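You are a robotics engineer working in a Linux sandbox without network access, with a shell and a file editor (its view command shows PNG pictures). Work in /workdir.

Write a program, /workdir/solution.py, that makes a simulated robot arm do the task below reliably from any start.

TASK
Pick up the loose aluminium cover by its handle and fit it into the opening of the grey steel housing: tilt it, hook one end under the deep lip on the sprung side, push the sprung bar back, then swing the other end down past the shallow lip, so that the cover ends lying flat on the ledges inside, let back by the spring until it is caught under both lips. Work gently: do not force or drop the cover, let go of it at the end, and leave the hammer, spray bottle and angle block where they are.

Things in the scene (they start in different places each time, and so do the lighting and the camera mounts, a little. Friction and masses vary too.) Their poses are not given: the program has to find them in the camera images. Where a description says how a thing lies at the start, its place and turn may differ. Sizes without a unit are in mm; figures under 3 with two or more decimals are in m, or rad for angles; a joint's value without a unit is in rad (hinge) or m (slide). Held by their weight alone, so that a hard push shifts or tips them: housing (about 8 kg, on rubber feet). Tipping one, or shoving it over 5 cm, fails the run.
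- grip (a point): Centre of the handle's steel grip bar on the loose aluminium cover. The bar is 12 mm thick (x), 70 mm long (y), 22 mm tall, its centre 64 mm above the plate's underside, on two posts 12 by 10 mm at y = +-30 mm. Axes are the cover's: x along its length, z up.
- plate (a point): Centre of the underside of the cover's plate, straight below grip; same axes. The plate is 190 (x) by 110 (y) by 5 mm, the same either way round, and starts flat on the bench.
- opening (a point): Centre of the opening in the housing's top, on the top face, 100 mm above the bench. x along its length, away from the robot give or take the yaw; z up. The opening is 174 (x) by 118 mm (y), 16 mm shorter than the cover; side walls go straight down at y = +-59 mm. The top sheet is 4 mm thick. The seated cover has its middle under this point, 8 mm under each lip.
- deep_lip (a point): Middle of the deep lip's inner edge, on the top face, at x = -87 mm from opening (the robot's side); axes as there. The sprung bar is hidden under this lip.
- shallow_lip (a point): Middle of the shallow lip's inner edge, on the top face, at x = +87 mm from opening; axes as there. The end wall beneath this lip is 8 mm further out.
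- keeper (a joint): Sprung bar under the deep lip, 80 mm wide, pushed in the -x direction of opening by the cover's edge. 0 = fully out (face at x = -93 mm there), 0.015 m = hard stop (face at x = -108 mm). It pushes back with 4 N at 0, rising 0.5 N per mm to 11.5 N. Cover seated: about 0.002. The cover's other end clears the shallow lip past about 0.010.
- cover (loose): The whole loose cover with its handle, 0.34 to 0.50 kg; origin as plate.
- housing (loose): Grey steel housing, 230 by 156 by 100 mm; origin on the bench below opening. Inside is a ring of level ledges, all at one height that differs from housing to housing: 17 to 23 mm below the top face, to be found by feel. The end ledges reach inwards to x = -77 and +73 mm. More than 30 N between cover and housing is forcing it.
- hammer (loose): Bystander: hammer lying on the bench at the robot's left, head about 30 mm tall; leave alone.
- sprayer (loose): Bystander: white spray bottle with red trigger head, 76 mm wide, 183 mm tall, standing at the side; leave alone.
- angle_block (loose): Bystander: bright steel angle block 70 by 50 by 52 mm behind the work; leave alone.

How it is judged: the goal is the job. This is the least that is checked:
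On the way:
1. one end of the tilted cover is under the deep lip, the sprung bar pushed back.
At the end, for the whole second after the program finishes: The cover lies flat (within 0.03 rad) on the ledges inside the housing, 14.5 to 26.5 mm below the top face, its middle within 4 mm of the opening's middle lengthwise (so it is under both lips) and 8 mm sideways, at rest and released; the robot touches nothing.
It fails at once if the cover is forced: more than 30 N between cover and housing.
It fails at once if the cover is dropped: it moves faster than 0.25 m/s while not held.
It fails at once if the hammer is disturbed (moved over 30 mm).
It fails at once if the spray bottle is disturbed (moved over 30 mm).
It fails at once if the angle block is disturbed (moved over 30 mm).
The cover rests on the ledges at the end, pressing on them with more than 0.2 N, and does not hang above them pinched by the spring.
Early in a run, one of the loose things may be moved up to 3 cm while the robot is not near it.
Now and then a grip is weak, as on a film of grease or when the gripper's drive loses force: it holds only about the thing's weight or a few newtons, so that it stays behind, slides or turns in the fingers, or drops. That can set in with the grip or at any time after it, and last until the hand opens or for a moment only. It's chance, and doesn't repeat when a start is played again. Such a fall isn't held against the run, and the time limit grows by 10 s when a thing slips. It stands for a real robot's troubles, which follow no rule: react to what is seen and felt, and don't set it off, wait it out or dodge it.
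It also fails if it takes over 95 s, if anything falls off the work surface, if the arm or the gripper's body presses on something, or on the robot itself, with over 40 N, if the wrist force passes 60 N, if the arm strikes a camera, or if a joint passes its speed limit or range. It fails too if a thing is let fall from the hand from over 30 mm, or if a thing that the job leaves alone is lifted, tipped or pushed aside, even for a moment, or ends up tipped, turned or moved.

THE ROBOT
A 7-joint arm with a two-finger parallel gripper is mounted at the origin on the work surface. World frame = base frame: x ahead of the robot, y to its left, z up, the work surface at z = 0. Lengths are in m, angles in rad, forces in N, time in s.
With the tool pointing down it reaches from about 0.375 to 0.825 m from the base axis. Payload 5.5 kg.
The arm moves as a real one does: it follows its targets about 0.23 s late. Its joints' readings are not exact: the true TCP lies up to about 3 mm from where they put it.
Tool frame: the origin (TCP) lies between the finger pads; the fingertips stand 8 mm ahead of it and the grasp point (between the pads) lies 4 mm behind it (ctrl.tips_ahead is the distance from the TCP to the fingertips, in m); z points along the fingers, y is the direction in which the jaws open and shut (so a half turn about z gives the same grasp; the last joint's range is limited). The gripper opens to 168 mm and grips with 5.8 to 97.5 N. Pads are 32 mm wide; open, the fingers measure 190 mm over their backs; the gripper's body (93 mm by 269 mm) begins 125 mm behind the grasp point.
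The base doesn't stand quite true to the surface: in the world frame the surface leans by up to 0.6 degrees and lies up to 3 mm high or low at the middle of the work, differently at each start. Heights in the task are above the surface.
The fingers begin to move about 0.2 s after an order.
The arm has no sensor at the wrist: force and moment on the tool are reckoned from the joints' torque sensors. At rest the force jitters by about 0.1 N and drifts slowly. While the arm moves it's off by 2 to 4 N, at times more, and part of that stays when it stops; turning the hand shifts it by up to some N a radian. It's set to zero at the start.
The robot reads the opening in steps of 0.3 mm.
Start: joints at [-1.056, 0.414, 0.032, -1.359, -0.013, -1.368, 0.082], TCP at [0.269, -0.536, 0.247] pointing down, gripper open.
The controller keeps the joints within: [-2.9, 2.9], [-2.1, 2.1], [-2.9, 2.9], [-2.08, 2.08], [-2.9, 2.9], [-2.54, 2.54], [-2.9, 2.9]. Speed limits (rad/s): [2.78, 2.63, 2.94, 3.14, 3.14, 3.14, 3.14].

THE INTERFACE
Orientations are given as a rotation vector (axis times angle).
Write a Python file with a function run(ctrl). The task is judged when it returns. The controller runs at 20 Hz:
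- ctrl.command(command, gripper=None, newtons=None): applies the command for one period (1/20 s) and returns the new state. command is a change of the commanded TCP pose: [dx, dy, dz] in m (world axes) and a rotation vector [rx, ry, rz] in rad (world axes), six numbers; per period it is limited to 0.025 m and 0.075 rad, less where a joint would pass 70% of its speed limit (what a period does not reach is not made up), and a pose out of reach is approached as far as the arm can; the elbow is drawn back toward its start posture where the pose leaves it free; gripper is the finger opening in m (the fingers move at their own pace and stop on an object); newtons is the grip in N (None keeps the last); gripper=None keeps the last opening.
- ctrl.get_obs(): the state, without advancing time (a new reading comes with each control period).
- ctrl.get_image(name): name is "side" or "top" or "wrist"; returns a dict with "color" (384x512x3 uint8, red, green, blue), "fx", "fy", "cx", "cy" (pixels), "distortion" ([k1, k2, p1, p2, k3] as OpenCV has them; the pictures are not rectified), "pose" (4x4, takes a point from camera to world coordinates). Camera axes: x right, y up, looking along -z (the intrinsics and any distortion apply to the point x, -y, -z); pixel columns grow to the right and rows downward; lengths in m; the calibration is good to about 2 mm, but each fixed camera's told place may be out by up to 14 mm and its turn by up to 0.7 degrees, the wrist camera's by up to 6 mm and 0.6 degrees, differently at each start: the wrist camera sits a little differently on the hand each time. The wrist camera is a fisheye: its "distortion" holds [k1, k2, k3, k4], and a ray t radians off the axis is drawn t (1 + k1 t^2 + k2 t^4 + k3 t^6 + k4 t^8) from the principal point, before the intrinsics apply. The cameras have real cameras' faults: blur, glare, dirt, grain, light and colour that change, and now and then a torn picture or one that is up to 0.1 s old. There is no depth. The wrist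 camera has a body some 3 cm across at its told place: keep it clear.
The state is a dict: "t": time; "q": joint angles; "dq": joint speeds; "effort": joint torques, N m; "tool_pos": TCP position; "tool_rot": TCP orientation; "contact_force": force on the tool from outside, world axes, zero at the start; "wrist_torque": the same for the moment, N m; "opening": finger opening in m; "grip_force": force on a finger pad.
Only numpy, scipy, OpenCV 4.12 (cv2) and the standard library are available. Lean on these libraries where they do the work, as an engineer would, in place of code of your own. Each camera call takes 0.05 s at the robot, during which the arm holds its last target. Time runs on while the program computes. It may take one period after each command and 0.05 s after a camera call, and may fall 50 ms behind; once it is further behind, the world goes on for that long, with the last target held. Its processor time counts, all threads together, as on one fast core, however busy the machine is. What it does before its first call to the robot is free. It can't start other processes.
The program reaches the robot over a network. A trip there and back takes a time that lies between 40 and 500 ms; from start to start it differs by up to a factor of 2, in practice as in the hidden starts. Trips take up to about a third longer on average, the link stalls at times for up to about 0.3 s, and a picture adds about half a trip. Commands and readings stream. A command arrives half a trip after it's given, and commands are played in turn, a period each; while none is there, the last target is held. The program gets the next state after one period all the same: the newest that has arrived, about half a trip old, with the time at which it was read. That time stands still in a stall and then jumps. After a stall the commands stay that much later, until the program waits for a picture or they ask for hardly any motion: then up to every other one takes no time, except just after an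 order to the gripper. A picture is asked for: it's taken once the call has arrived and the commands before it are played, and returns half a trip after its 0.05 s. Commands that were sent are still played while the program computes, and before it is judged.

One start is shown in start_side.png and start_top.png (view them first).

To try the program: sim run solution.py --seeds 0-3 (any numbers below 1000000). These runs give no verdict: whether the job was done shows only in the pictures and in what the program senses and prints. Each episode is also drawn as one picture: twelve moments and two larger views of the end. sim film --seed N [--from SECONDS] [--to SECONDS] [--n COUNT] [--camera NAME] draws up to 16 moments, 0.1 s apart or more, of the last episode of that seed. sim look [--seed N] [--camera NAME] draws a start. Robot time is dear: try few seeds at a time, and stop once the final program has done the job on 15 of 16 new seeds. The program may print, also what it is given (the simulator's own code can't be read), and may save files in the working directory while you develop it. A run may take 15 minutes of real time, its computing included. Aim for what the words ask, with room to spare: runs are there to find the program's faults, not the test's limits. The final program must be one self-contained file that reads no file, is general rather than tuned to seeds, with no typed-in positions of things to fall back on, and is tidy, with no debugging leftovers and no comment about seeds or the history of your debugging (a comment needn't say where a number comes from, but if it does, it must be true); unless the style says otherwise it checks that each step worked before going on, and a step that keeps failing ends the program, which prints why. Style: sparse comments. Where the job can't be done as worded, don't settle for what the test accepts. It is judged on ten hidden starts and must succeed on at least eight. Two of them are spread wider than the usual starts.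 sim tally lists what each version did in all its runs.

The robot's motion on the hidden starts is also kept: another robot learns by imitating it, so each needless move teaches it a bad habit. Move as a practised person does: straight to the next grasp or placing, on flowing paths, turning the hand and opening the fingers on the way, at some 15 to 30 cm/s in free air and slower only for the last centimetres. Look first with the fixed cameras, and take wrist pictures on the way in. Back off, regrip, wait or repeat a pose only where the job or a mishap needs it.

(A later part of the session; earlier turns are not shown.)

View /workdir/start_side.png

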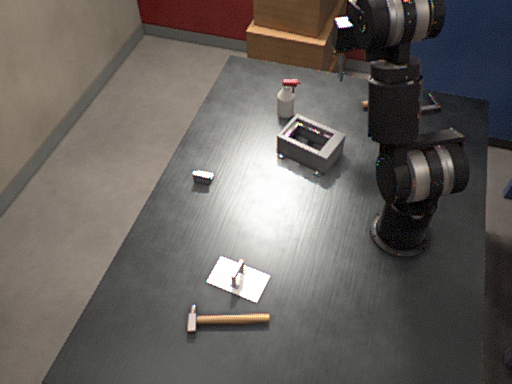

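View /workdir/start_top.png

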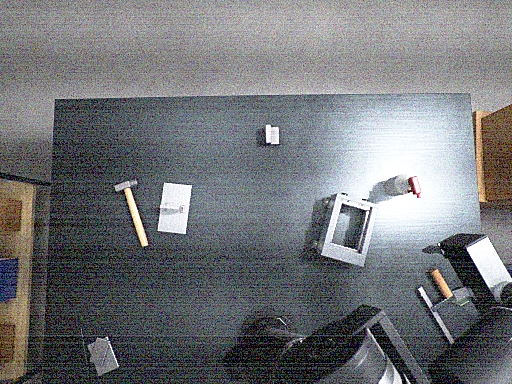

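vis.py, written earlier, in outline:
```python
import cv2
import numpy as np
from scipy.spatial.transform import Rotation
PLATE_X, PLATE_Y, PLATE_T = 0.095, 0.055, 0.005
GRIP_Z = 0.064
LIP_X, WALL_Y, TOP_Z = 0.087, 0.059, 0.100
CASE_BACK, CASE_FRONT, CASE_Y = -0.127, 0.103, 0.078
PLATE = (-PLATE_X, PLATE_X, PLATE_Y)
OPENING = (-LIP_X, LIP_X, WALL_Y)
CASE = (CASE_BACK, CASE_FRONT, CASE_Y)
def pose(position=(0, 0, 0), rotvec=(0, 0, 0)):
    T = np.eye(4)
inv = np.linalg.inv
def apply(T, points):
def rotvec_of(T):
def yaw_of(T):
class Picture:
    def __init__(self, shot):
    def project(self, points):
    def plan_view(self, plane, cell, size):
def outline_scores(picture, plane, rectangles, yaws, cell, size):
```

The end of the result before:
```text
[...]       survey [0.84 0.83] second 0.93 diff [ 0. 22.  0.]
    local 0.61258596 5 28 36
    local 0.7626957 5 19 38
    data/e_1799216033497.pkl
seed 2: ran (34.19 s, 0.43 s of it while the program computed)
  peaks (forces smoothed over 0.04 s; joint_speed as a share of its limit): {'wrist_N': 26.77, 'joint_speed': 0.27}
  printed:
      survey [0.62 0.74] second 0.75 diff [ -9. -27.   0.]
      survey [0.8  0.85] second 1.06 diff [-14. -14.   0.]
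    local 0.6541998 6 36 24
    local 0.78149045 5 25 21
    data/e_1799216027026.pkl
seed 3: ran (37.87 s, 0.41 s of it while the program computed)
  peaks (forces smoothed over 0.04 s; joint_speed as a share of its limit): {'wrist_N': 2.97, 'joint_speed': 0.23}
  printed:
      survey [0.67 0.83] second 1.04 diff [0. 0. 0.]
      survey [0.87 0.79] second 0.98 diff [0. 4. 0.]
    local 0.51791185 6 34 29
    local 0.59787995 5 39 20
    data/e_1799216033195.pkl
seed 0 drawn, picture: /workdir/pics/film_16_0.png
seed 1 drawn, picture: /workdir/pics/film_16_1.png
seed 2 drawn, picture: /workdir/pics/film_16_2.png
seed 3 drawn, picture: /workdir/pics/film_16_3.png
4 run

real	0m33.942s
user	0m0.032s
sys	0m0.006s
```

```bash
cd /workdir; cat > plot.py <<'E'
import cv2,numpy as np
COL=[(0,0,220),(0,150,0),(220,0,0),(0,0,0),(0,160,200)]
def panel(t,Y,title,tags=None,lim=None,W=1800,Hh=230):
    Y=np.asarray(Y).reshape(len(t),-1); im=np.full((Hh,W,3),255,np.uint8)
    lo,hi=lim or (Y.min(),Y.max()+1e-9)
    X=lambda t:50+(np.asarray(t)-t0)/(t1-t0)*(W-60); t0,t1=t[0],t[-1]
    V=lambda y:np.clip(Hh-15-(y-lo)/(hi-lo)*(Hh-30),0,Hh)
    for y in np.linspace(lo,hi,7):
        cv2.line(im,(50,int(V(y))),(W,int(V(y))),(220,220,220)); cv2.putText(im,'%.2f'%y,(0,int(V(y))+4),0,.38,(0,0,0))
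    for s in range(int(t0)+1,int(t1)+1):
        cv2.line(im,(int(X(s)),0),(int(X(s)),Hh),(235,235,235)); cv2.putText(im,str(s),(int(X(s)),Hh-2),0,.35,(0,0,0))
    if tags:
        for i in range(len(t)):
            if i==0 or tags[i]!=tags[i-1]: cv2.line(im,(int(X(t[i])),0),(int(X(t[i])),Hh),(200,100,200)); cv2.putText(im,tags[i],(int(X(t[i])),24),0,.4,(150,0,150))
    for k in range(Y.shape[1]): cv2.polylines(im,[np.c_[X(t),V(Y[:,k])].astype(np.int32)],False,COL[k%5],1,cv2.LINE_AA)
    cv2.putText(im,title,(60,11),0,.45,(0,0,0)); return im
E
cat > t2.py <<'E'
from vis import *; from plot import *
import pickle,glob
fs=['data/e_1799216027030.pkl','data/e_1799216033497.pkl','data/e_1799216027026.pkl','data/e_1799216033195.pkl']
rows=[];pl=[]
for f in fs:
    d=pickle.load(open(f,'rb')); W=[p[2]['color'][...,::-1] for p in d['pics'] if p[1]=='wrist']
    rows.append(np.hstack([W[i] for i in(1,3,5,6)]))
    L=d['log']; t=np.array([l[2]['t'] for l in L]); g=lambda k:np.array([l[2][k] for l in L]); tags=[l[0] for l in L]
    c=np.array([l[1][:3,3] for l in L])
    pl.append(np.vstack([panel(t,g('contact_force'),'F',tags,(-12,24)),panel(t,g('wrist_torque'),'M',tags,(-.9,.9)),panel(t,(g('tool_pos')-c)*1e3,'err',tags,(-3,3))]))
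    print(g('opening')[-1],g('grip_force')[-1])
cv2.imwrite('o.png',np.vstack(rows)); cv2.imwrite('p.png',np.vstack(pl[:2]));cv2.imwrite('p2.png',np.vstack(pl[2:]))
E
python3 t2.py
```

View /workdir/o.png

View /workdir/p.png

View /workdir/p2.png

```text
0.011640000000000001 80.00059247016907
0.011640000000000001 79.99987363815308
0.011640000000000001 79.9988329410553
0.000582 0.0
```

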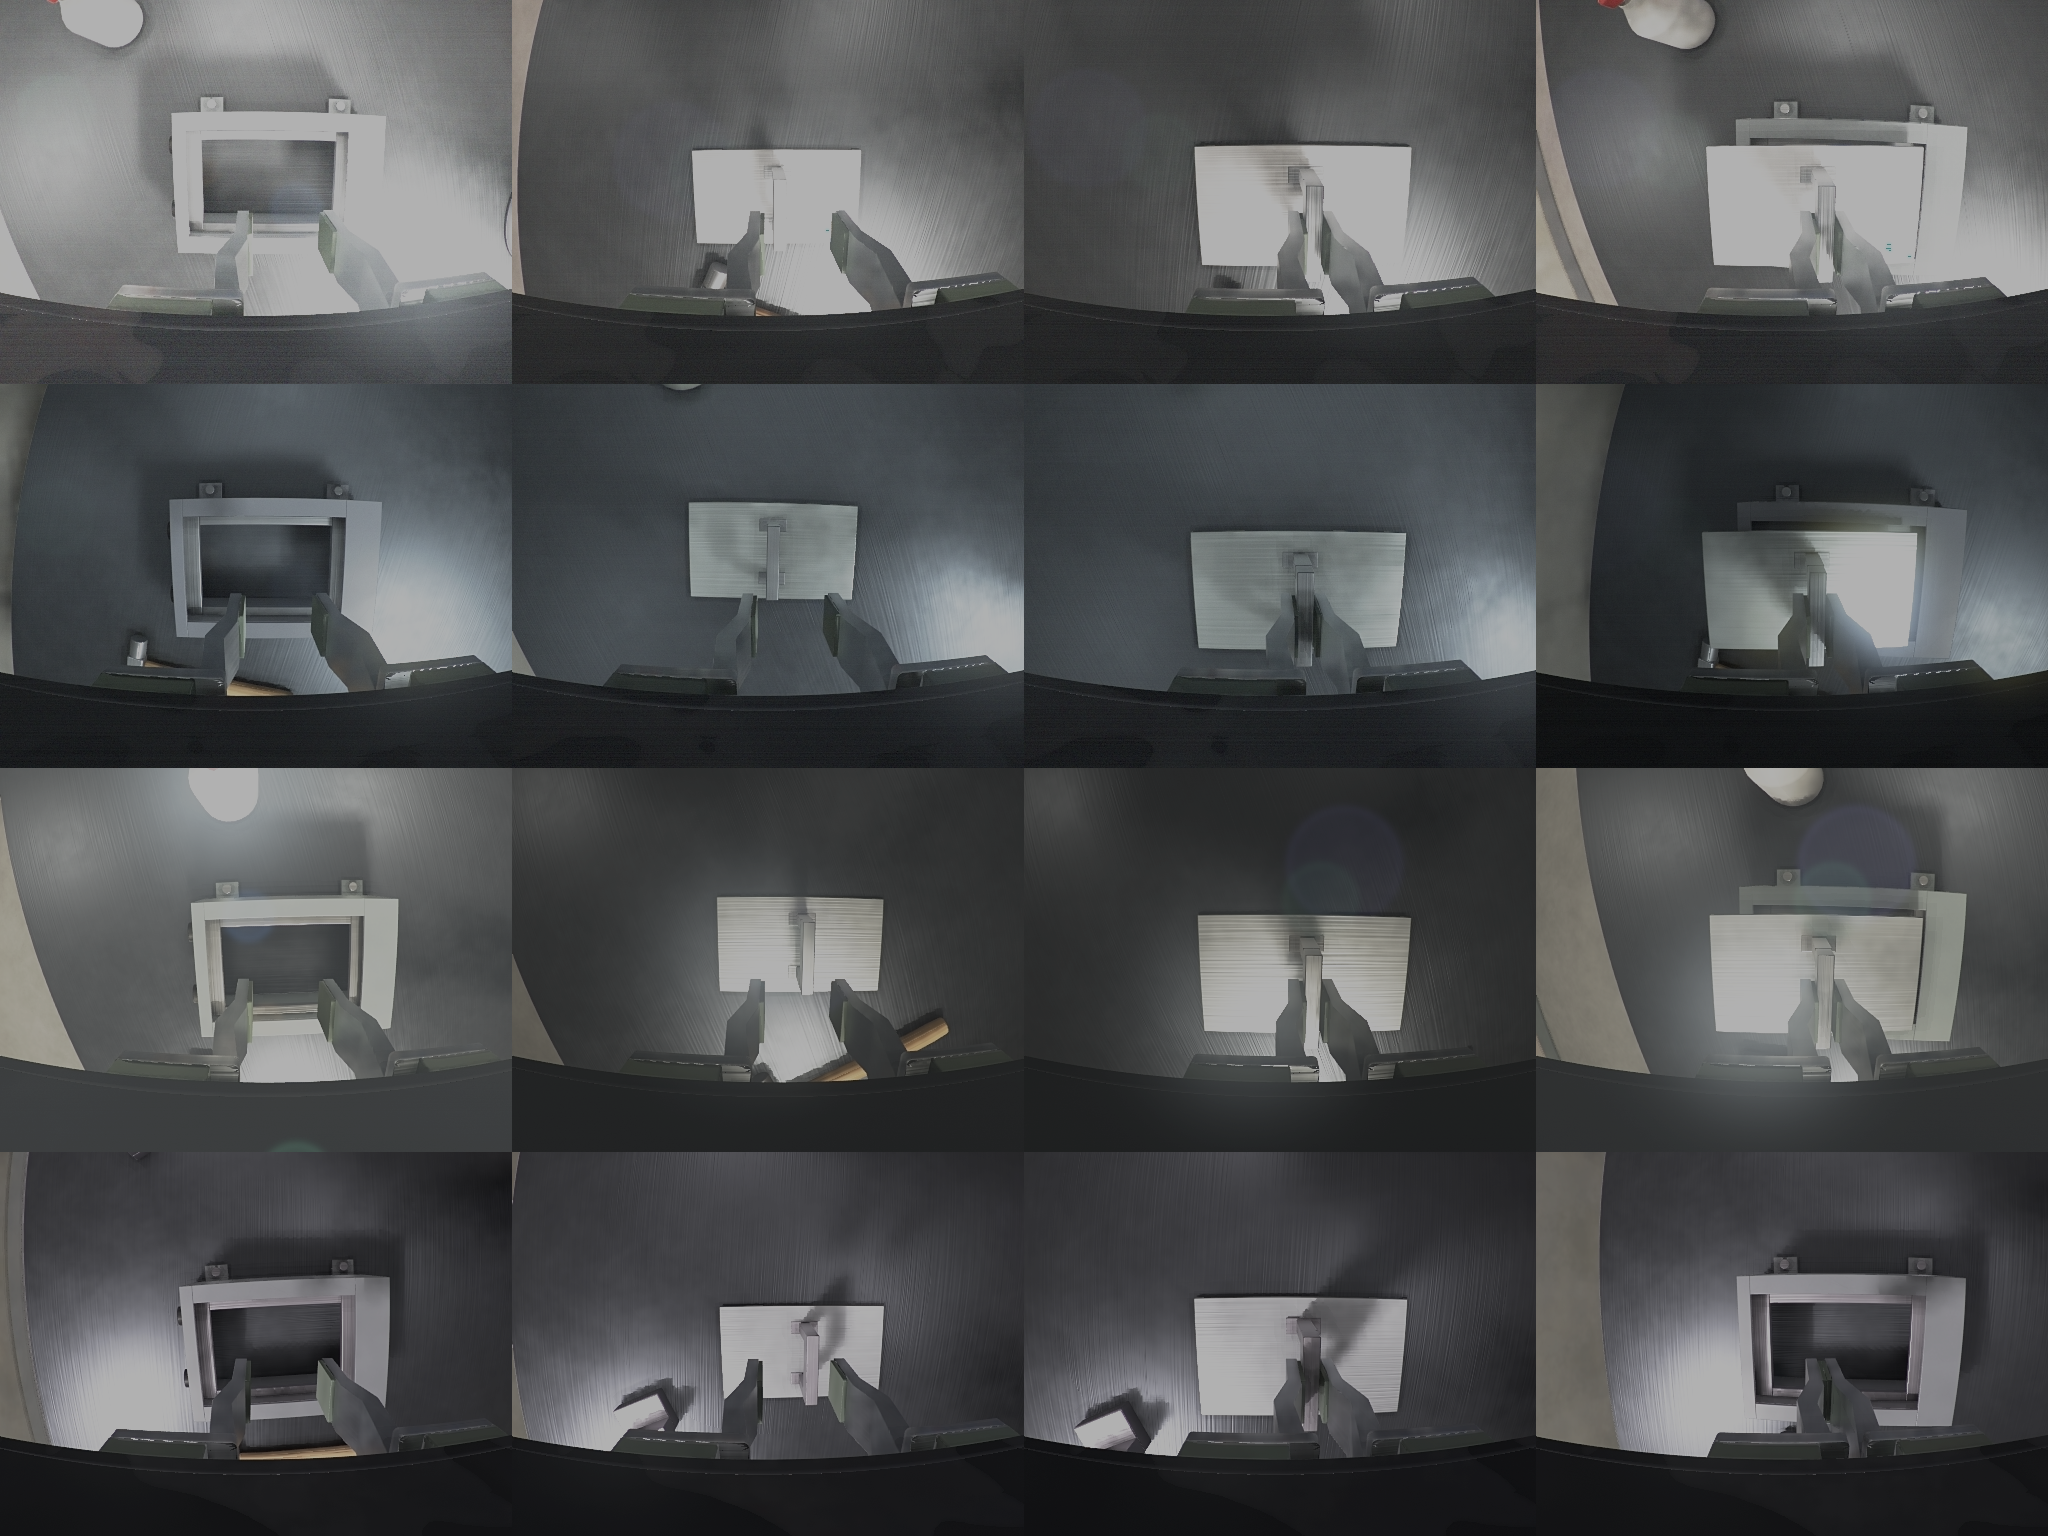

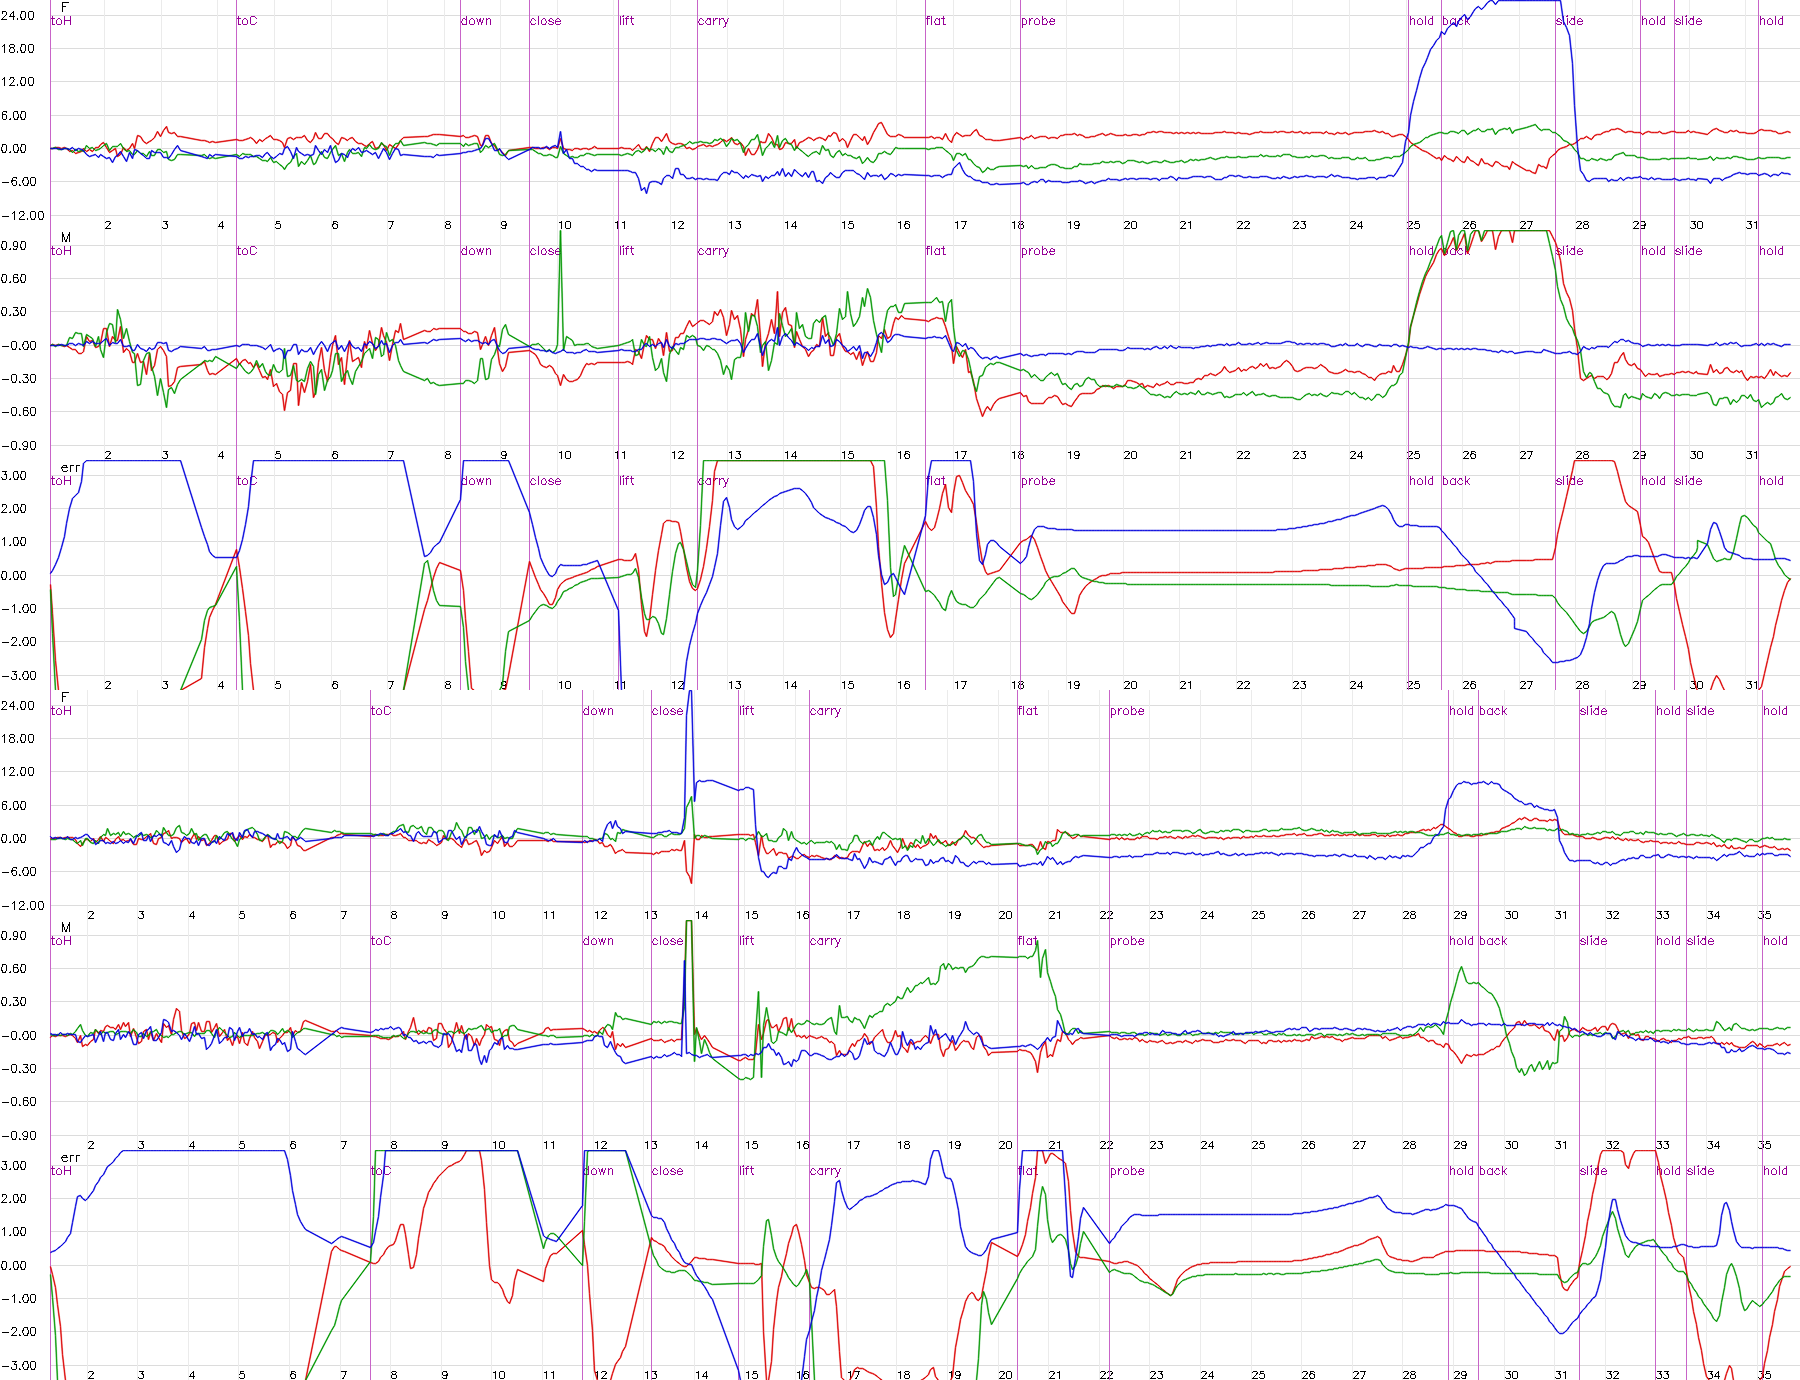

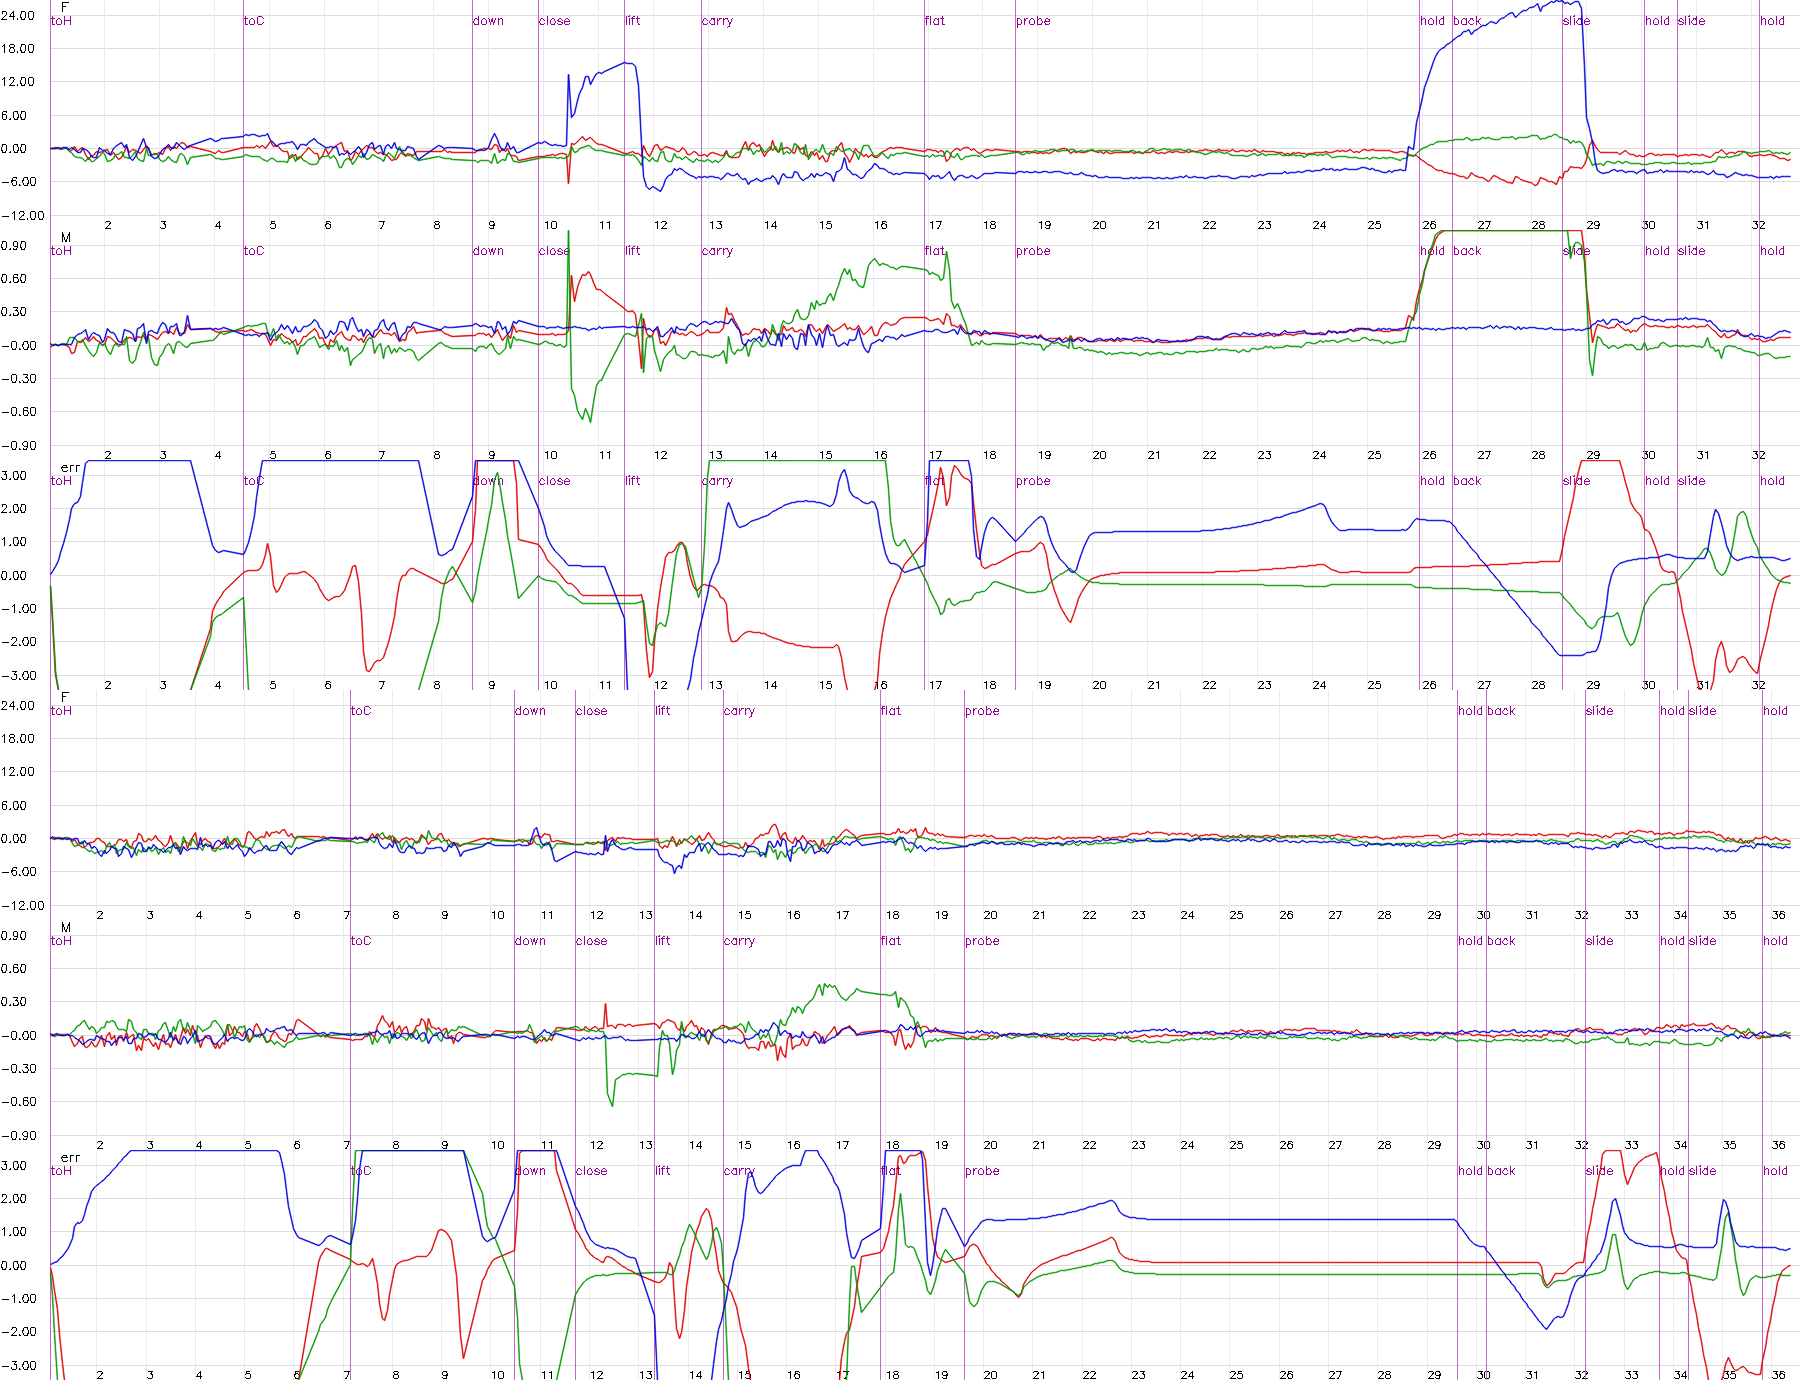

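```bash
cd /workdir; cat > t3.py <<'E'
from vis import *; from plot import *
import pickle
from scipy.optimize import least_squares
np.set_printoptions(precision=4,suppress=True,linewidth=200)
fs=['data/e_1799216027030.pkl','data/e_1799216033497.pkl','data/e_1799216027026.pkl','data/e_1799216033195.pkl']
AX=np.array([[0,0,1],[0,1,0],[0,0,1],[0,-1,0],[0,0,1],[0,-1,0],[0,0,1.]])
def fk(q,p):
    T=np.eye(4); off={1:p[0:3],3:p[3:6],5:p[6:9]}
    for i in range(7): T=T@pose(off.get(i,(0,0,0)),AX[i]*q[i])
    return T@pose(p[9:12])
d=pickle.load(open(fs[3],'rb'));L=d['log']
r=least_squares(lambda p:np.concatenate([fk(l[2]['q'],p)[:3,3]-l[2]['tool_pos'] for l in L[::10]]+[p*1e-5]),np.zeros(12));print(r.x,abs(r.fun).max())
for l in L[::150]: print(rotvec_of(inv(fk(l[2]['q'],r.x))@pose(l[2]['tool_pos'],l[2]['tool_rot'])),l[2]['q'])
L=[l for l in L if l[2]['t']>17]
t=np.array([l[2]['t'] for l in L]); g=lambda k:np.array([l[2][k] for l in L]); tags=[l[0] for l in L]
c=np.array([l[1][:3,3] for l in L]); re=np.array([rotvec_of(pose(rotvec=l[2]['tool_rot'])@inv(l[1])) for l in L])
v=np.gradient(g('q'),axis=0)*20
cv2.imwrite('p.png',np.vstack([panel(t,v[:,[0,1,3,5]]*1e3,'dq 1 2 4 6',tags,(-30,30)),panel(t,v[:,[2,4,6]]*1e3,'dq 3 5 7',tags,(-15,15)),panel(t,(g('effort')-g('effort').mean(0))[:,[0,1,3,5]],'eff',tags),panel(t,(g('tool_pos')-c)*1e3,'err',tags,(-3,3)),panel(t,re*1e3,'rot',tags,(-9,9))]))
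for f in fs:
    d=pickle.load(open(f,'rb'));print(f)
    for l in d['log']:
        o=l[2]
        if (l[0]=='close' and f==fs[1]) or (f==fs[3] and l[0] in('close','lift')) : print(l[0],round(o['t'],2),round(o['opening']*1e3,1),round(o['grip_force'],1),o['contact_force'].round(1),o['wrist_torque'].round(2),o['tool_pos'][2].round(4))
    if f==fs[2]:
      for l in [l for l in d['log'] if 25.5<l[2]['t']<29.3][::3]:
        o=l[2];print(l[0],round(o['t'],2),round(o['opening']*1e3,1),round(o['grip_force'],1),o['contact_force'].round(1),o['wrist_torque'].round(2),(o['tool_pos']*1e3).round(2))
    for p in d['pics'][2:]:
        print(p[0],round(p[3]['t'],2),(inv(pose(p[3]['tool_pos'],p[3]['tool_rot']))@p[2]['pose'])[:3,3],rotvec_of(inv(pose(p[3]['tool_pos'],p[3]['tool_rot']))@p[2]['pose']),(inv(p[4])@p[2]['pose'])[:3,3])
E
python3 t3.py
```

View /workdir/p.png

```text
[ 0.      0.0998  0.335   0.     -0.0827  0.472   0.     -0.0598  0.4137  0.      0.      0.4363] 4.7195999972045944e-06
[-0.      0.     -3.1416] [-1.0565  0.4146  0.0322 -1.3598 -0.0131 -1.3684  0.0815]
[-0.     -0.      3.1416] [-0.0183  0.4108 -0.0004 -1.5824 -0.0015 -1.1445  1.4967]
[-0.     -0.     -3.1416] [ 0.5573  0.3949  0.0242 -1.5589 -0.1014 -1.06    2.158 ]
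[ 0.     -0.     -3.1416] [ 0.4986  0.5255  0.037  -1.413  -0.0208 -1.204   2.074 ]
[0.     0.     3.1416] [ 0.5123  0.5125  0.027  -1.4435 -0.0152 -1.1864  2.0774]
data/e_1799216027030.pkl
toH 3.66 [ 0.0902 -0.0185 -0.2291] [2.1101 2.0808 0.2451] [ 0.0941 -0.0157 -0.2307]
toH 4.28 [ 0.0837 -0.0201 -0.2288] [2.0946 2.0998 0.2475] [ 0.0821 -0.0211 -0.2293]
toC 7.61 [ 0.0905 -0.0177 -0.2299] [2.0883 2.1089 0.2471] [ 0.0912 -0.0165 -0.2305]
toC 8.23 [ 0.0828 -0.0208 -0.2291] [2.097  2.0985 0.2472] [ 0.0832 -0.0209 -0.2299]
down 9.46 [ 0.0821 -0.0205 -0.2284] [2.0944 2.0954 0.245 ] [ 0.0829 -0.0204 -0.2308]
close 11.03 [ 0.0825 -0.0207 -0.2287] [2.0968 2.0976 0.2468] [ 0.0825 -0.021  -0.2293]
carry 16.46 [ 0.0819 -0.0201 -0.227 ] [2.0947 2.0956 0.2441] [ 0.0818 -0.0218 -0.228 ]
flat 18.13 [ 0.0824 -0.0202 -0.229 ] [2.097  2.0977 0.2475] [ 0.0824 -0.0211 -0.2295]
data/e_1799216033497.pkl
close 13.15 50.1 0.0 [-2.8  0.2  0.8] [-0.03  0.1  -0.19] 0.0605
close 13.2 50.1 0.0 [-2.9  0.1  0.8] [-0.05  0.12 -0.21] 0.0604
close 13.25 50.1 0.0 [-2.6  0.5  0.9] [-0.05  0.12 -0.2 ] 0.0604
close 13.3 50.1 0.0 [-2.7  0.7  1.1] [-0.05  0.12 -0.2 ] 0.0604
close 13.35 50.1 0.0 [-2.4  0.6  1.1] [-0.04  0.11 -0.2 ] 0.0604
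close 13.4 50.1 0.0 [-2.4  0.3  1.2] [-0.06  0.12 -0.18] 0.0603
close 13.45 50.1 0.0 [-2.3  0.4  1.2] [-0.06  0.11 -0.19] 0.0601
close 13.5 50.1 0.0 [-2.4  0.7  1.3] [-0.05  0.12 -0.18] 0.0599
close 13.55 50.1 0.0 [-2.1  0.8  1. ] [-0.04  0.12 -0.17] 0.0598
close 13.6 48.3 0.0 [-2.1  0.6  1.1] [-0.06  0.11 -0.16] 0.0596
close 13.65 41.0 0.0 [-2.   0.6  1. ] [-0.04  0.11 -0.18] 0.0595
close 13.7 31.4 0.0 [-2.2  0.7  0.8] [-0.04  0.1  -0.18] 0.0594
close 13.75 21.0 0.0 [-2.1  0.8  0.9] [-0.04  0.1  -0.19] 0.0592
close 13.8 11.6 79.9 [-0.5  1.7  3.8] [0.46 0.26 0.67] 0.0591
close 13.85 11.6 79.9 [-6.1  5.5 22.1] [ 1.39  1.62 -0.17] 0.059
close 13.9 11.6 79.8 [-6.9  6.6 29.6] [ 1.65  1.82 -0.16] 0.059
close 13.95 11.6 79.8 [-8.1  7.6 37.8] [ 1.99  2.1  -0.18] 0.059
close 14.0 11.6 80.0 [0.7 0.  6.6] [ 0.   -0.24 -0.19] 0.0588
close 14.05 11.6 80.0 [-0.2  0.6 10.1] [ 0.05  0.07 -0.19] 0.0587
close 14.1 11.6 80.0 [-0.2  0.4 10.4] [-0.   -0.06 -0.21] 0.0586
close 14.15 11.6 80.0 [ 0.5  0.1 10.3] [-0.04 -0.17 -0.19] 0.0585
close 14.2 11.6 80.0 [ 0.1  0.5 10.2] [-0.   -0.04 -0.19] 0.0583
close 14.25 11.6 80.0 [ 0.2  0.4 10.5] [-0.04 -0.1  -0.18] 0.0582
close 14.3 11.6 80.0 [ 0.3  0.2 10.4] [-0.07 -0.16 -0.2 ] 0.0581
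close 14.35 11.6 80.0 [ 0.4 -0.1 10.4] [-0.11 -0.21 -0.2 ] 0.058
toH 6.78 [ 0.0886 -0.0162 -0.2287] [2.097  2.0939 0.2487] [ 0.09   -0.0158 -0.2295]
toH 7.55 [ 0.0828 -0.0207 -0.2289] [2.0955 2.0991 0.2477] [ 0.0829 -0.0206 -0.2295]
toC 10.97 [ 0.0714 -0.0188 -0.2302] [2.1125 2.0804 0.2439] [ 0.071  -0.0178 -0.2312]
toC 11.73 [ 0.0824 -0.0201 -0.229 ] [2.0969 2.0971 0.2467] [ 0.0822 -0.0214 -0.2292]
down 13.09 [ 0.0831 -0.0199 -0.2301] [2.0952 2.099  0.2406] [ 0.0824 -0.0201 -0.2317]
close 14.82 [ 0.0825 -0.0209 -0.2288] [2.0968 2.0979 0.2471] [ 0.0827 -0.0216 -0.2272]
carry 20.33 [ 0.0827 -0.0208 -0.2289] [2.097  2.0981 0.2468] [ 0.083  -0.021  -0.2295]
flat 22.14 [ 0.0835 -0.0208 -0.229 ] [2.0955 2.0994 0.2478] [ 0.0838 -0.0208 -0.2296]
data/e_1799216027026.pkl
probe 25.55 11.6 80.0 [-0.8 -1.9 -4. ] [0.13 0.02 0.14] [ 572.39 -219.33  156.35]
probe 25.7 11.6 80.0 [-0.8 -1.8 -4. ] [0.15 0.03 0.15] [ 572.39 -219.33  156.05]
probe 25.85 11.6 80.0 [-1.3 -1.4 -0.2] [0.22 0.26 0.16] [ 572.49 -219.39  156.  ]
hold 26.0 11.6 80.0 [-2.2 -0.1  9.1] [0.59 0.56 0.14] [ 572.53 -219.43  155.96]
hold 26.15 11.6 80.0 [-3.2  0.7 13.9] [0.83 0.85 0.14] [ 572.54 -219.45  155.94]
hold 26.3 11.6 80.0 [-4.   1.2 17.5] [0.99 1.01 0.14] [ 572.55 -219.45  155.92]
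hold 26.45 11.6 80.0 [-4.4  1.2 18.7] [1.06 1.12 0.15] [ 572.56 -219.46  155.92]
back 26.6 11.6 80.0 [-4.7  1.5 19.7] [1.12 1.21 0.15] [ 572.56 -219.46  155.92]
back 26.75 11.6 80.0 [-5.1  1.6 21. ] [1.19 1.33 0.16] [ 572.56 -219.47  155.91]
back 26.9 11.6 80.0 [-4.4  1.4 20.5] [1.13 1.11 0.15] [ 572.59 -219.49  155.91]
back 27.05 11.6 80.0 [-5.2  1.7 21.7] [1.2  1.32 0.16] [ 572.6  -219.49  155.91]
back 27.2 11.6 80.0 [-6.   1.9 22.5] [1.28 1.48 0.17] [ 572.6  -219.49  155.9 ]
back 27.35 11.6 80.0 [-5.2  1.6 22.5] [1.2  1.3  0.17] [ 572.63 -219.52  155.9 ]
back 27.5 11.6 80.0 [-5.7  1.9 23.5] [1.28 1.46 0.16] [ 572.63 -219.52  155.9 ]
back 27.65 11.6 80.0 [-6.4  2.2 24.5] [1.35 1.62 0.16] [ 572.64 -219.52  155.89]
back 27.8 11.6 80.0 [-5.6  1.9 24.4] [1.26 1.42 0.14] [ 572.67 -219.54  155.89]
back 27.95 11.6 80.0 [-6.2  2.2 25.3] [1.33 1.55 0.16] [ 572.67 -219.55  155.89]
back 28.1 11.6 80.0 [-6.6  2.3 26.1] [1.38 1.68 0.15] [ 572.68 -219.55  155.89]
back 28.25 11.6 80.0 [-5.7  1.7 25.7] [1.28 1.48 0.14] [ 572.71 -219.58  155.89]
back 28.4 11.6 80.0 [-6.2  2.4 26.3] [1.36 1.59 0.14] [ 572.71 -219.58  155.88]
slide 28.55 11.6 80.0 [-5.5  1.9 26.7] [1.26 1.39 0.14] [ 572.7  -219.57  155.88]
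slide 28.7 11.6 80.0 [-3.2  0.9 25.9] [1.05 0.78 0.14] [ 572.68 -219.57  155.89]
slide 28.85 11.6 80.0 [-3.4  1.3 26.5] [1.1  0.92 0.14] [ 572.68 -219.57  155.89]
slide 29.0 11.6 80.0 [-2.  -1.1  5.5] [0.5  0.49 0.15] [ 572.69 -219.56  155.97]
slide 29.15 11.6 80.0 [ 0.3 -2.7 -2.7] [ 0.13 -0.04  0.19] [ 571.88 -219.31  156.01]
toH 3.88 [ 0.0913 -0.0164 -0.2297] [2.1141 2.0805 0.2477] [ 0.0943 -0.0146 -0.2313]
toH 4.47 [ 0.0829 -0.0206 -0.2289] [2.0964 2.0984 0.2473] [ 0.083  -0.0207 -0.2295]
toC 8.04 [ 0.0887 -0.0232 -0.2296] [2.097  2.0981 0.2471] [ 0.091  -0.0242 -0.2303]
toC 8.65 [ 0.0818 -0.0202 -0.2285] [2.0966 2.0935 0.2464] [ 0.0819 -0.0206 -0.2295]
down 9.86 [ 0.0824 -0.0209 -0.23  ] [2.0991 2.0967 0.2406] [ 0.0821 -0.0215 -0.2322]
close 11.43 [ 0.0825 -0.0208 -0.2288] [2.0969 2.0977 0.2469] [ 0.0832 -0.0205 -0.2291]
carry 16.88 [ 0.0821 -0.0204 -0.2288] [2.0955 2.098  0.2482] [ 0.0817 -0.0215 -0.2284]
flat 18.55 [ 0.0825 -0.0205 -0.229 ] [2.097  2.0978 0.2472] [ 0.0825 -0.0209 -0.23  ]
data/e_1799216033195.pkl
close 11.72 50.1 0.0 [-1.2 -1.  -2.4] [ 0.05  0.07 -0.04] 0.0608
close 11.78 50.1 0.0 [-1.1 -1.  -2.5] [ 0.04  0.07 -0.05] 0.0606
close 11.82 50.1 0.0 [-1.1 -1.1 -2.6] [ 0.04  0.05 -0.05] 0.0605
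close 11.88 50.1 0.0 [-1.  -1.1 -2.7] [ 0.05  0.05 -0.02] 0.0603
close 11.93 50.1 0.0 [-0.8 -0.8 -2.8] [ 0.08  0.04 -0.04] 0.0601
close 11.97 50.1 0.0 [-0.8 -0.9 -2.9] [ 0.05  0.04 -0.02] 0.0599
close 12.03 50.1 0.0 [-1.  -0.9 -2.7] [ 0.05  0.04 -0.03] 0.0598
close 12.07 50.1 0.0 [-0.8 -1.  -2.8] [ 0.06  0.04 -0.04] 0.0597
close 12.12 45.4 0.0 [-0.9 -0.9 -3. ] [ 0.07  0.03 -0.03] 0.0596
close 12.18 36.4 0.0 [-0.5 -0.7 -2.6] [ 0.05  0.04 -0.03] 0.0596
close 12.22 26.2 0.0 [-0.9 -0.8 -2.8] [ 0.06  0.03 -0.03] 0.0596
close 12.28 15.7 0.0 [-0.6 -0.9 -2.9] [ 0.05  0.03 -0.01] 0.0595
close 12.32 11.6 79.9 [-2.2 -0.5  0.4] [ 0.28 -0.04 -0.01] 0.0595
close 12.38 11.6 79.9 [-0.5 -1.1 -2.4] [ 0.07 -0.53 -0.03] 0.0595
close 12.43 11.6 79.9 [-0.1 -1.3 -0.8] [ 0.08 -0.6  -0.03] 0.0595
close 12.47 11.6 79.9 [ 0.1 -1.1 -0.2] [ 0.08 -0.65 -0.02] 0.0595
close 12.53 11.9 20.2 [-0.5 -0.9 -1.3] [ 0.06 -0.4  -0.03] 0.0595
close 12.57 11.9 12.5 [ 0.2 -0.7 -1.6] [ 0.09 -0.39 -0.02] 0.0594
close 12.62 11.9 11.8 [-0.  -1.  -1.9] [ 0.09 -0.38 -0.02] 0.0594
close 12.68 11.9 11.8 [ 0.1 -0.9 -2. ] [ 0.09 -0.36 -0.03] 0.0593
close 12.72 11.9 11.7 [-0.  -0.9 -1.9] [ 0.08 -0.36 -0.05] 0.0593
close 12.78 11.9 11.7 [ 0.  -0.9 -1.9] [ 0.1  -0.35 -0.04] 0.0593
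close 12.82 11.9 11.7 [-0.1 -0.8 -1.7] [ 0.1  -0.35 -0.05] 0.0592
close 12.88 11.9 11.7 [-0.2 -0.7 -1.8] [ 0.08 -0.35 -0.05] 0.0592
close 12.93 11.9 11.7 [-0.2 -0.9 -2.1] [ 0.09 -0.35 -0.05] 0.0592
lift 13.32 11.9 11.7 [-0.2 -0.5 -2. ] [ 0.1  -0.36 -0.04] 0.0591
lift 13.38 11.9 11.7 [-0.1 -0.7 -1.9] [ 0.08 -0.37 -0.04] 0.0591
lift 13.43 11.9 11.7 [-1.3 -0.7 -3.3] [ 0.06 -0.11 -0.04] 0.0591
lift 13.47 11.9 11.7 [-1.9 -0.8 -3.9] [ 0.11  0.04 -0.04] 0.0591
lift 13.53 11.9 11.7 [-1.4 -0.6 -4.3] [ 0.11 -0.01 -0.03] 0.0591
lift 13.57 11.9 11.7 [-1.7 -0.3 -4.4] [ 0.14 -0.   -0.04] 0.0591
lift 13.62 11.9 11.7 [-0.8 -0.6 -4.7] [ 0.13 -0.08 -0.03] 0.0593
lift 13.68 11.9 11.7 [ 0.3 -0.4 -4.9] [ 0.12 -0.36 -0.03] 0.0597
lift 13.72 11.9 11.7 [-0.4 -0.7 -6.4] [ 0.11 -0.28 -0.03] 0.0611
lift 13.78 11.9 11.7 [-1.5 -1.  -5.3] [ 0.07 -0.14 -0.06] 0.0645
lift 13.82 11.9 11.7 [-0.2 -1.  -4.8] [ 0.04 -0.09 -0.02] 0.0704
lift 13.88 11.3 11.0 [-0.9 -0.8 -5.3] [0.08 0.12 0.01] 0.0787
lift 13.93 4.1 0.0 [-0.  -0.2 -2.9] [ 0.04 -0.02 -0.01] 0.0886
lift 13.97 1.5 0.0 [-0.3 -0.4 -3.5] [ 0.07 -0.02 -0.01] 0.0997
lift 14.03 0.6 0.0 [-0.8  0.1 -2.5] [ 0.11  0.01 -0.01] 0.1116
lift 14.07 0.6 0.0 [-1.1  0.6 -2.5] [ 0.13  0.02 -0.03] 0.1239
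lift 14.12 0.6 0.0 [-0.7 -0.2 -2.6] [ 0.08  0.   -0.03] 0.1363
lift 14.18 0.6 0.0 [-0.1 -0.1 -1.6] [ 0.09  0.   -0.02] 0.1485
lift 14.22 0.6 0.0 [ 0.5 -1.2 -1. ] [ 0.02 -0.05  0.03] 0.16
lift 14.28 0.6 0.0 [-0.4 -1.  -2.4] [ 0.07  0.01 -0.01] 0.1704
lift 14.32 0.6 0.0 [-0.1 -1.1 -1.3] [ 0.04  0.   -0.01] 0.1794
lift 14.38 0.6 0.0 [ 0.5 -1.9 -1. ] [-0.04 -0.06  0.02] 0.1865
lift 14.43 0.6 0.0 [ 1.  -2.8 -0.8] [-0.08 -0.06  0.05] 0.1915
lift 14.47 0.6 0.0 [ 0.2 -1.7 -1.4] [ 0.02 -0.03  0.01] 0.1945
lift 14.53 0.6 0.0 [-0.3 -0.8 -2. ] [ 0.05  0.03 -0.  ] 0.196
lift 14.57 0.6 0.0 [-1.  -1.  -2.4] [ 0.05  0.05 -0.03] 0.1967
lift 14.62 0.6 0.0 [-1.1 -1.1 -2.9] [ 0.06  0.05 -0.03] 0.1971
lift 14.68 0.6 0.0 [-1.3 -0.8 -2.9] [ 0.08  0.06 -0.04] 0.1973
toH 6.44 [ 0.088  -0.0183 -0.2287] [2.1002 2.0905 0.2474] [ 0.0899 -0.0181 -0.2294]
toH 7.09 [ 0.0827 -0.0208 -0.229 ] [2.0967 2.0981 0.2475] [ 0.083  -0.0208 -0.2297]
toC 9.78 [ 0.0747 -0.0206 -0.2312] [2.0954 2.1003 0.2477] [ 0.0712 -0.0203 -0.2324]
toC 10.43 [ 0.0821 -0.021  -0.2288] [2.0976 2.0968 0.2472] [ 0.082  -0.021  -0.2295]
down 11.68 [ 0.0834 -0.0208 -0.2294] [2.0948 2.0976 0.2452] [ 0.0842 -0.0214 -0.2315]
close 13.28 [ 0.0825 -0.0208 -0.2288] [2.0968 2.0978 0.2471] [ 0.0825 -0.0205 -0.229 ]
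carry 17.87 [ 0.0829 -0.021  -0.229 ] [2.0972 2.0987 0.247 ] [ 0.0832 -0.0213 -0.2297]
flat 19.57 [ 0.082  -0.0205 -0.2292] [2.0983 2.0969 0.2479] [ 0.0816 -0.0206 -0.2296]
```

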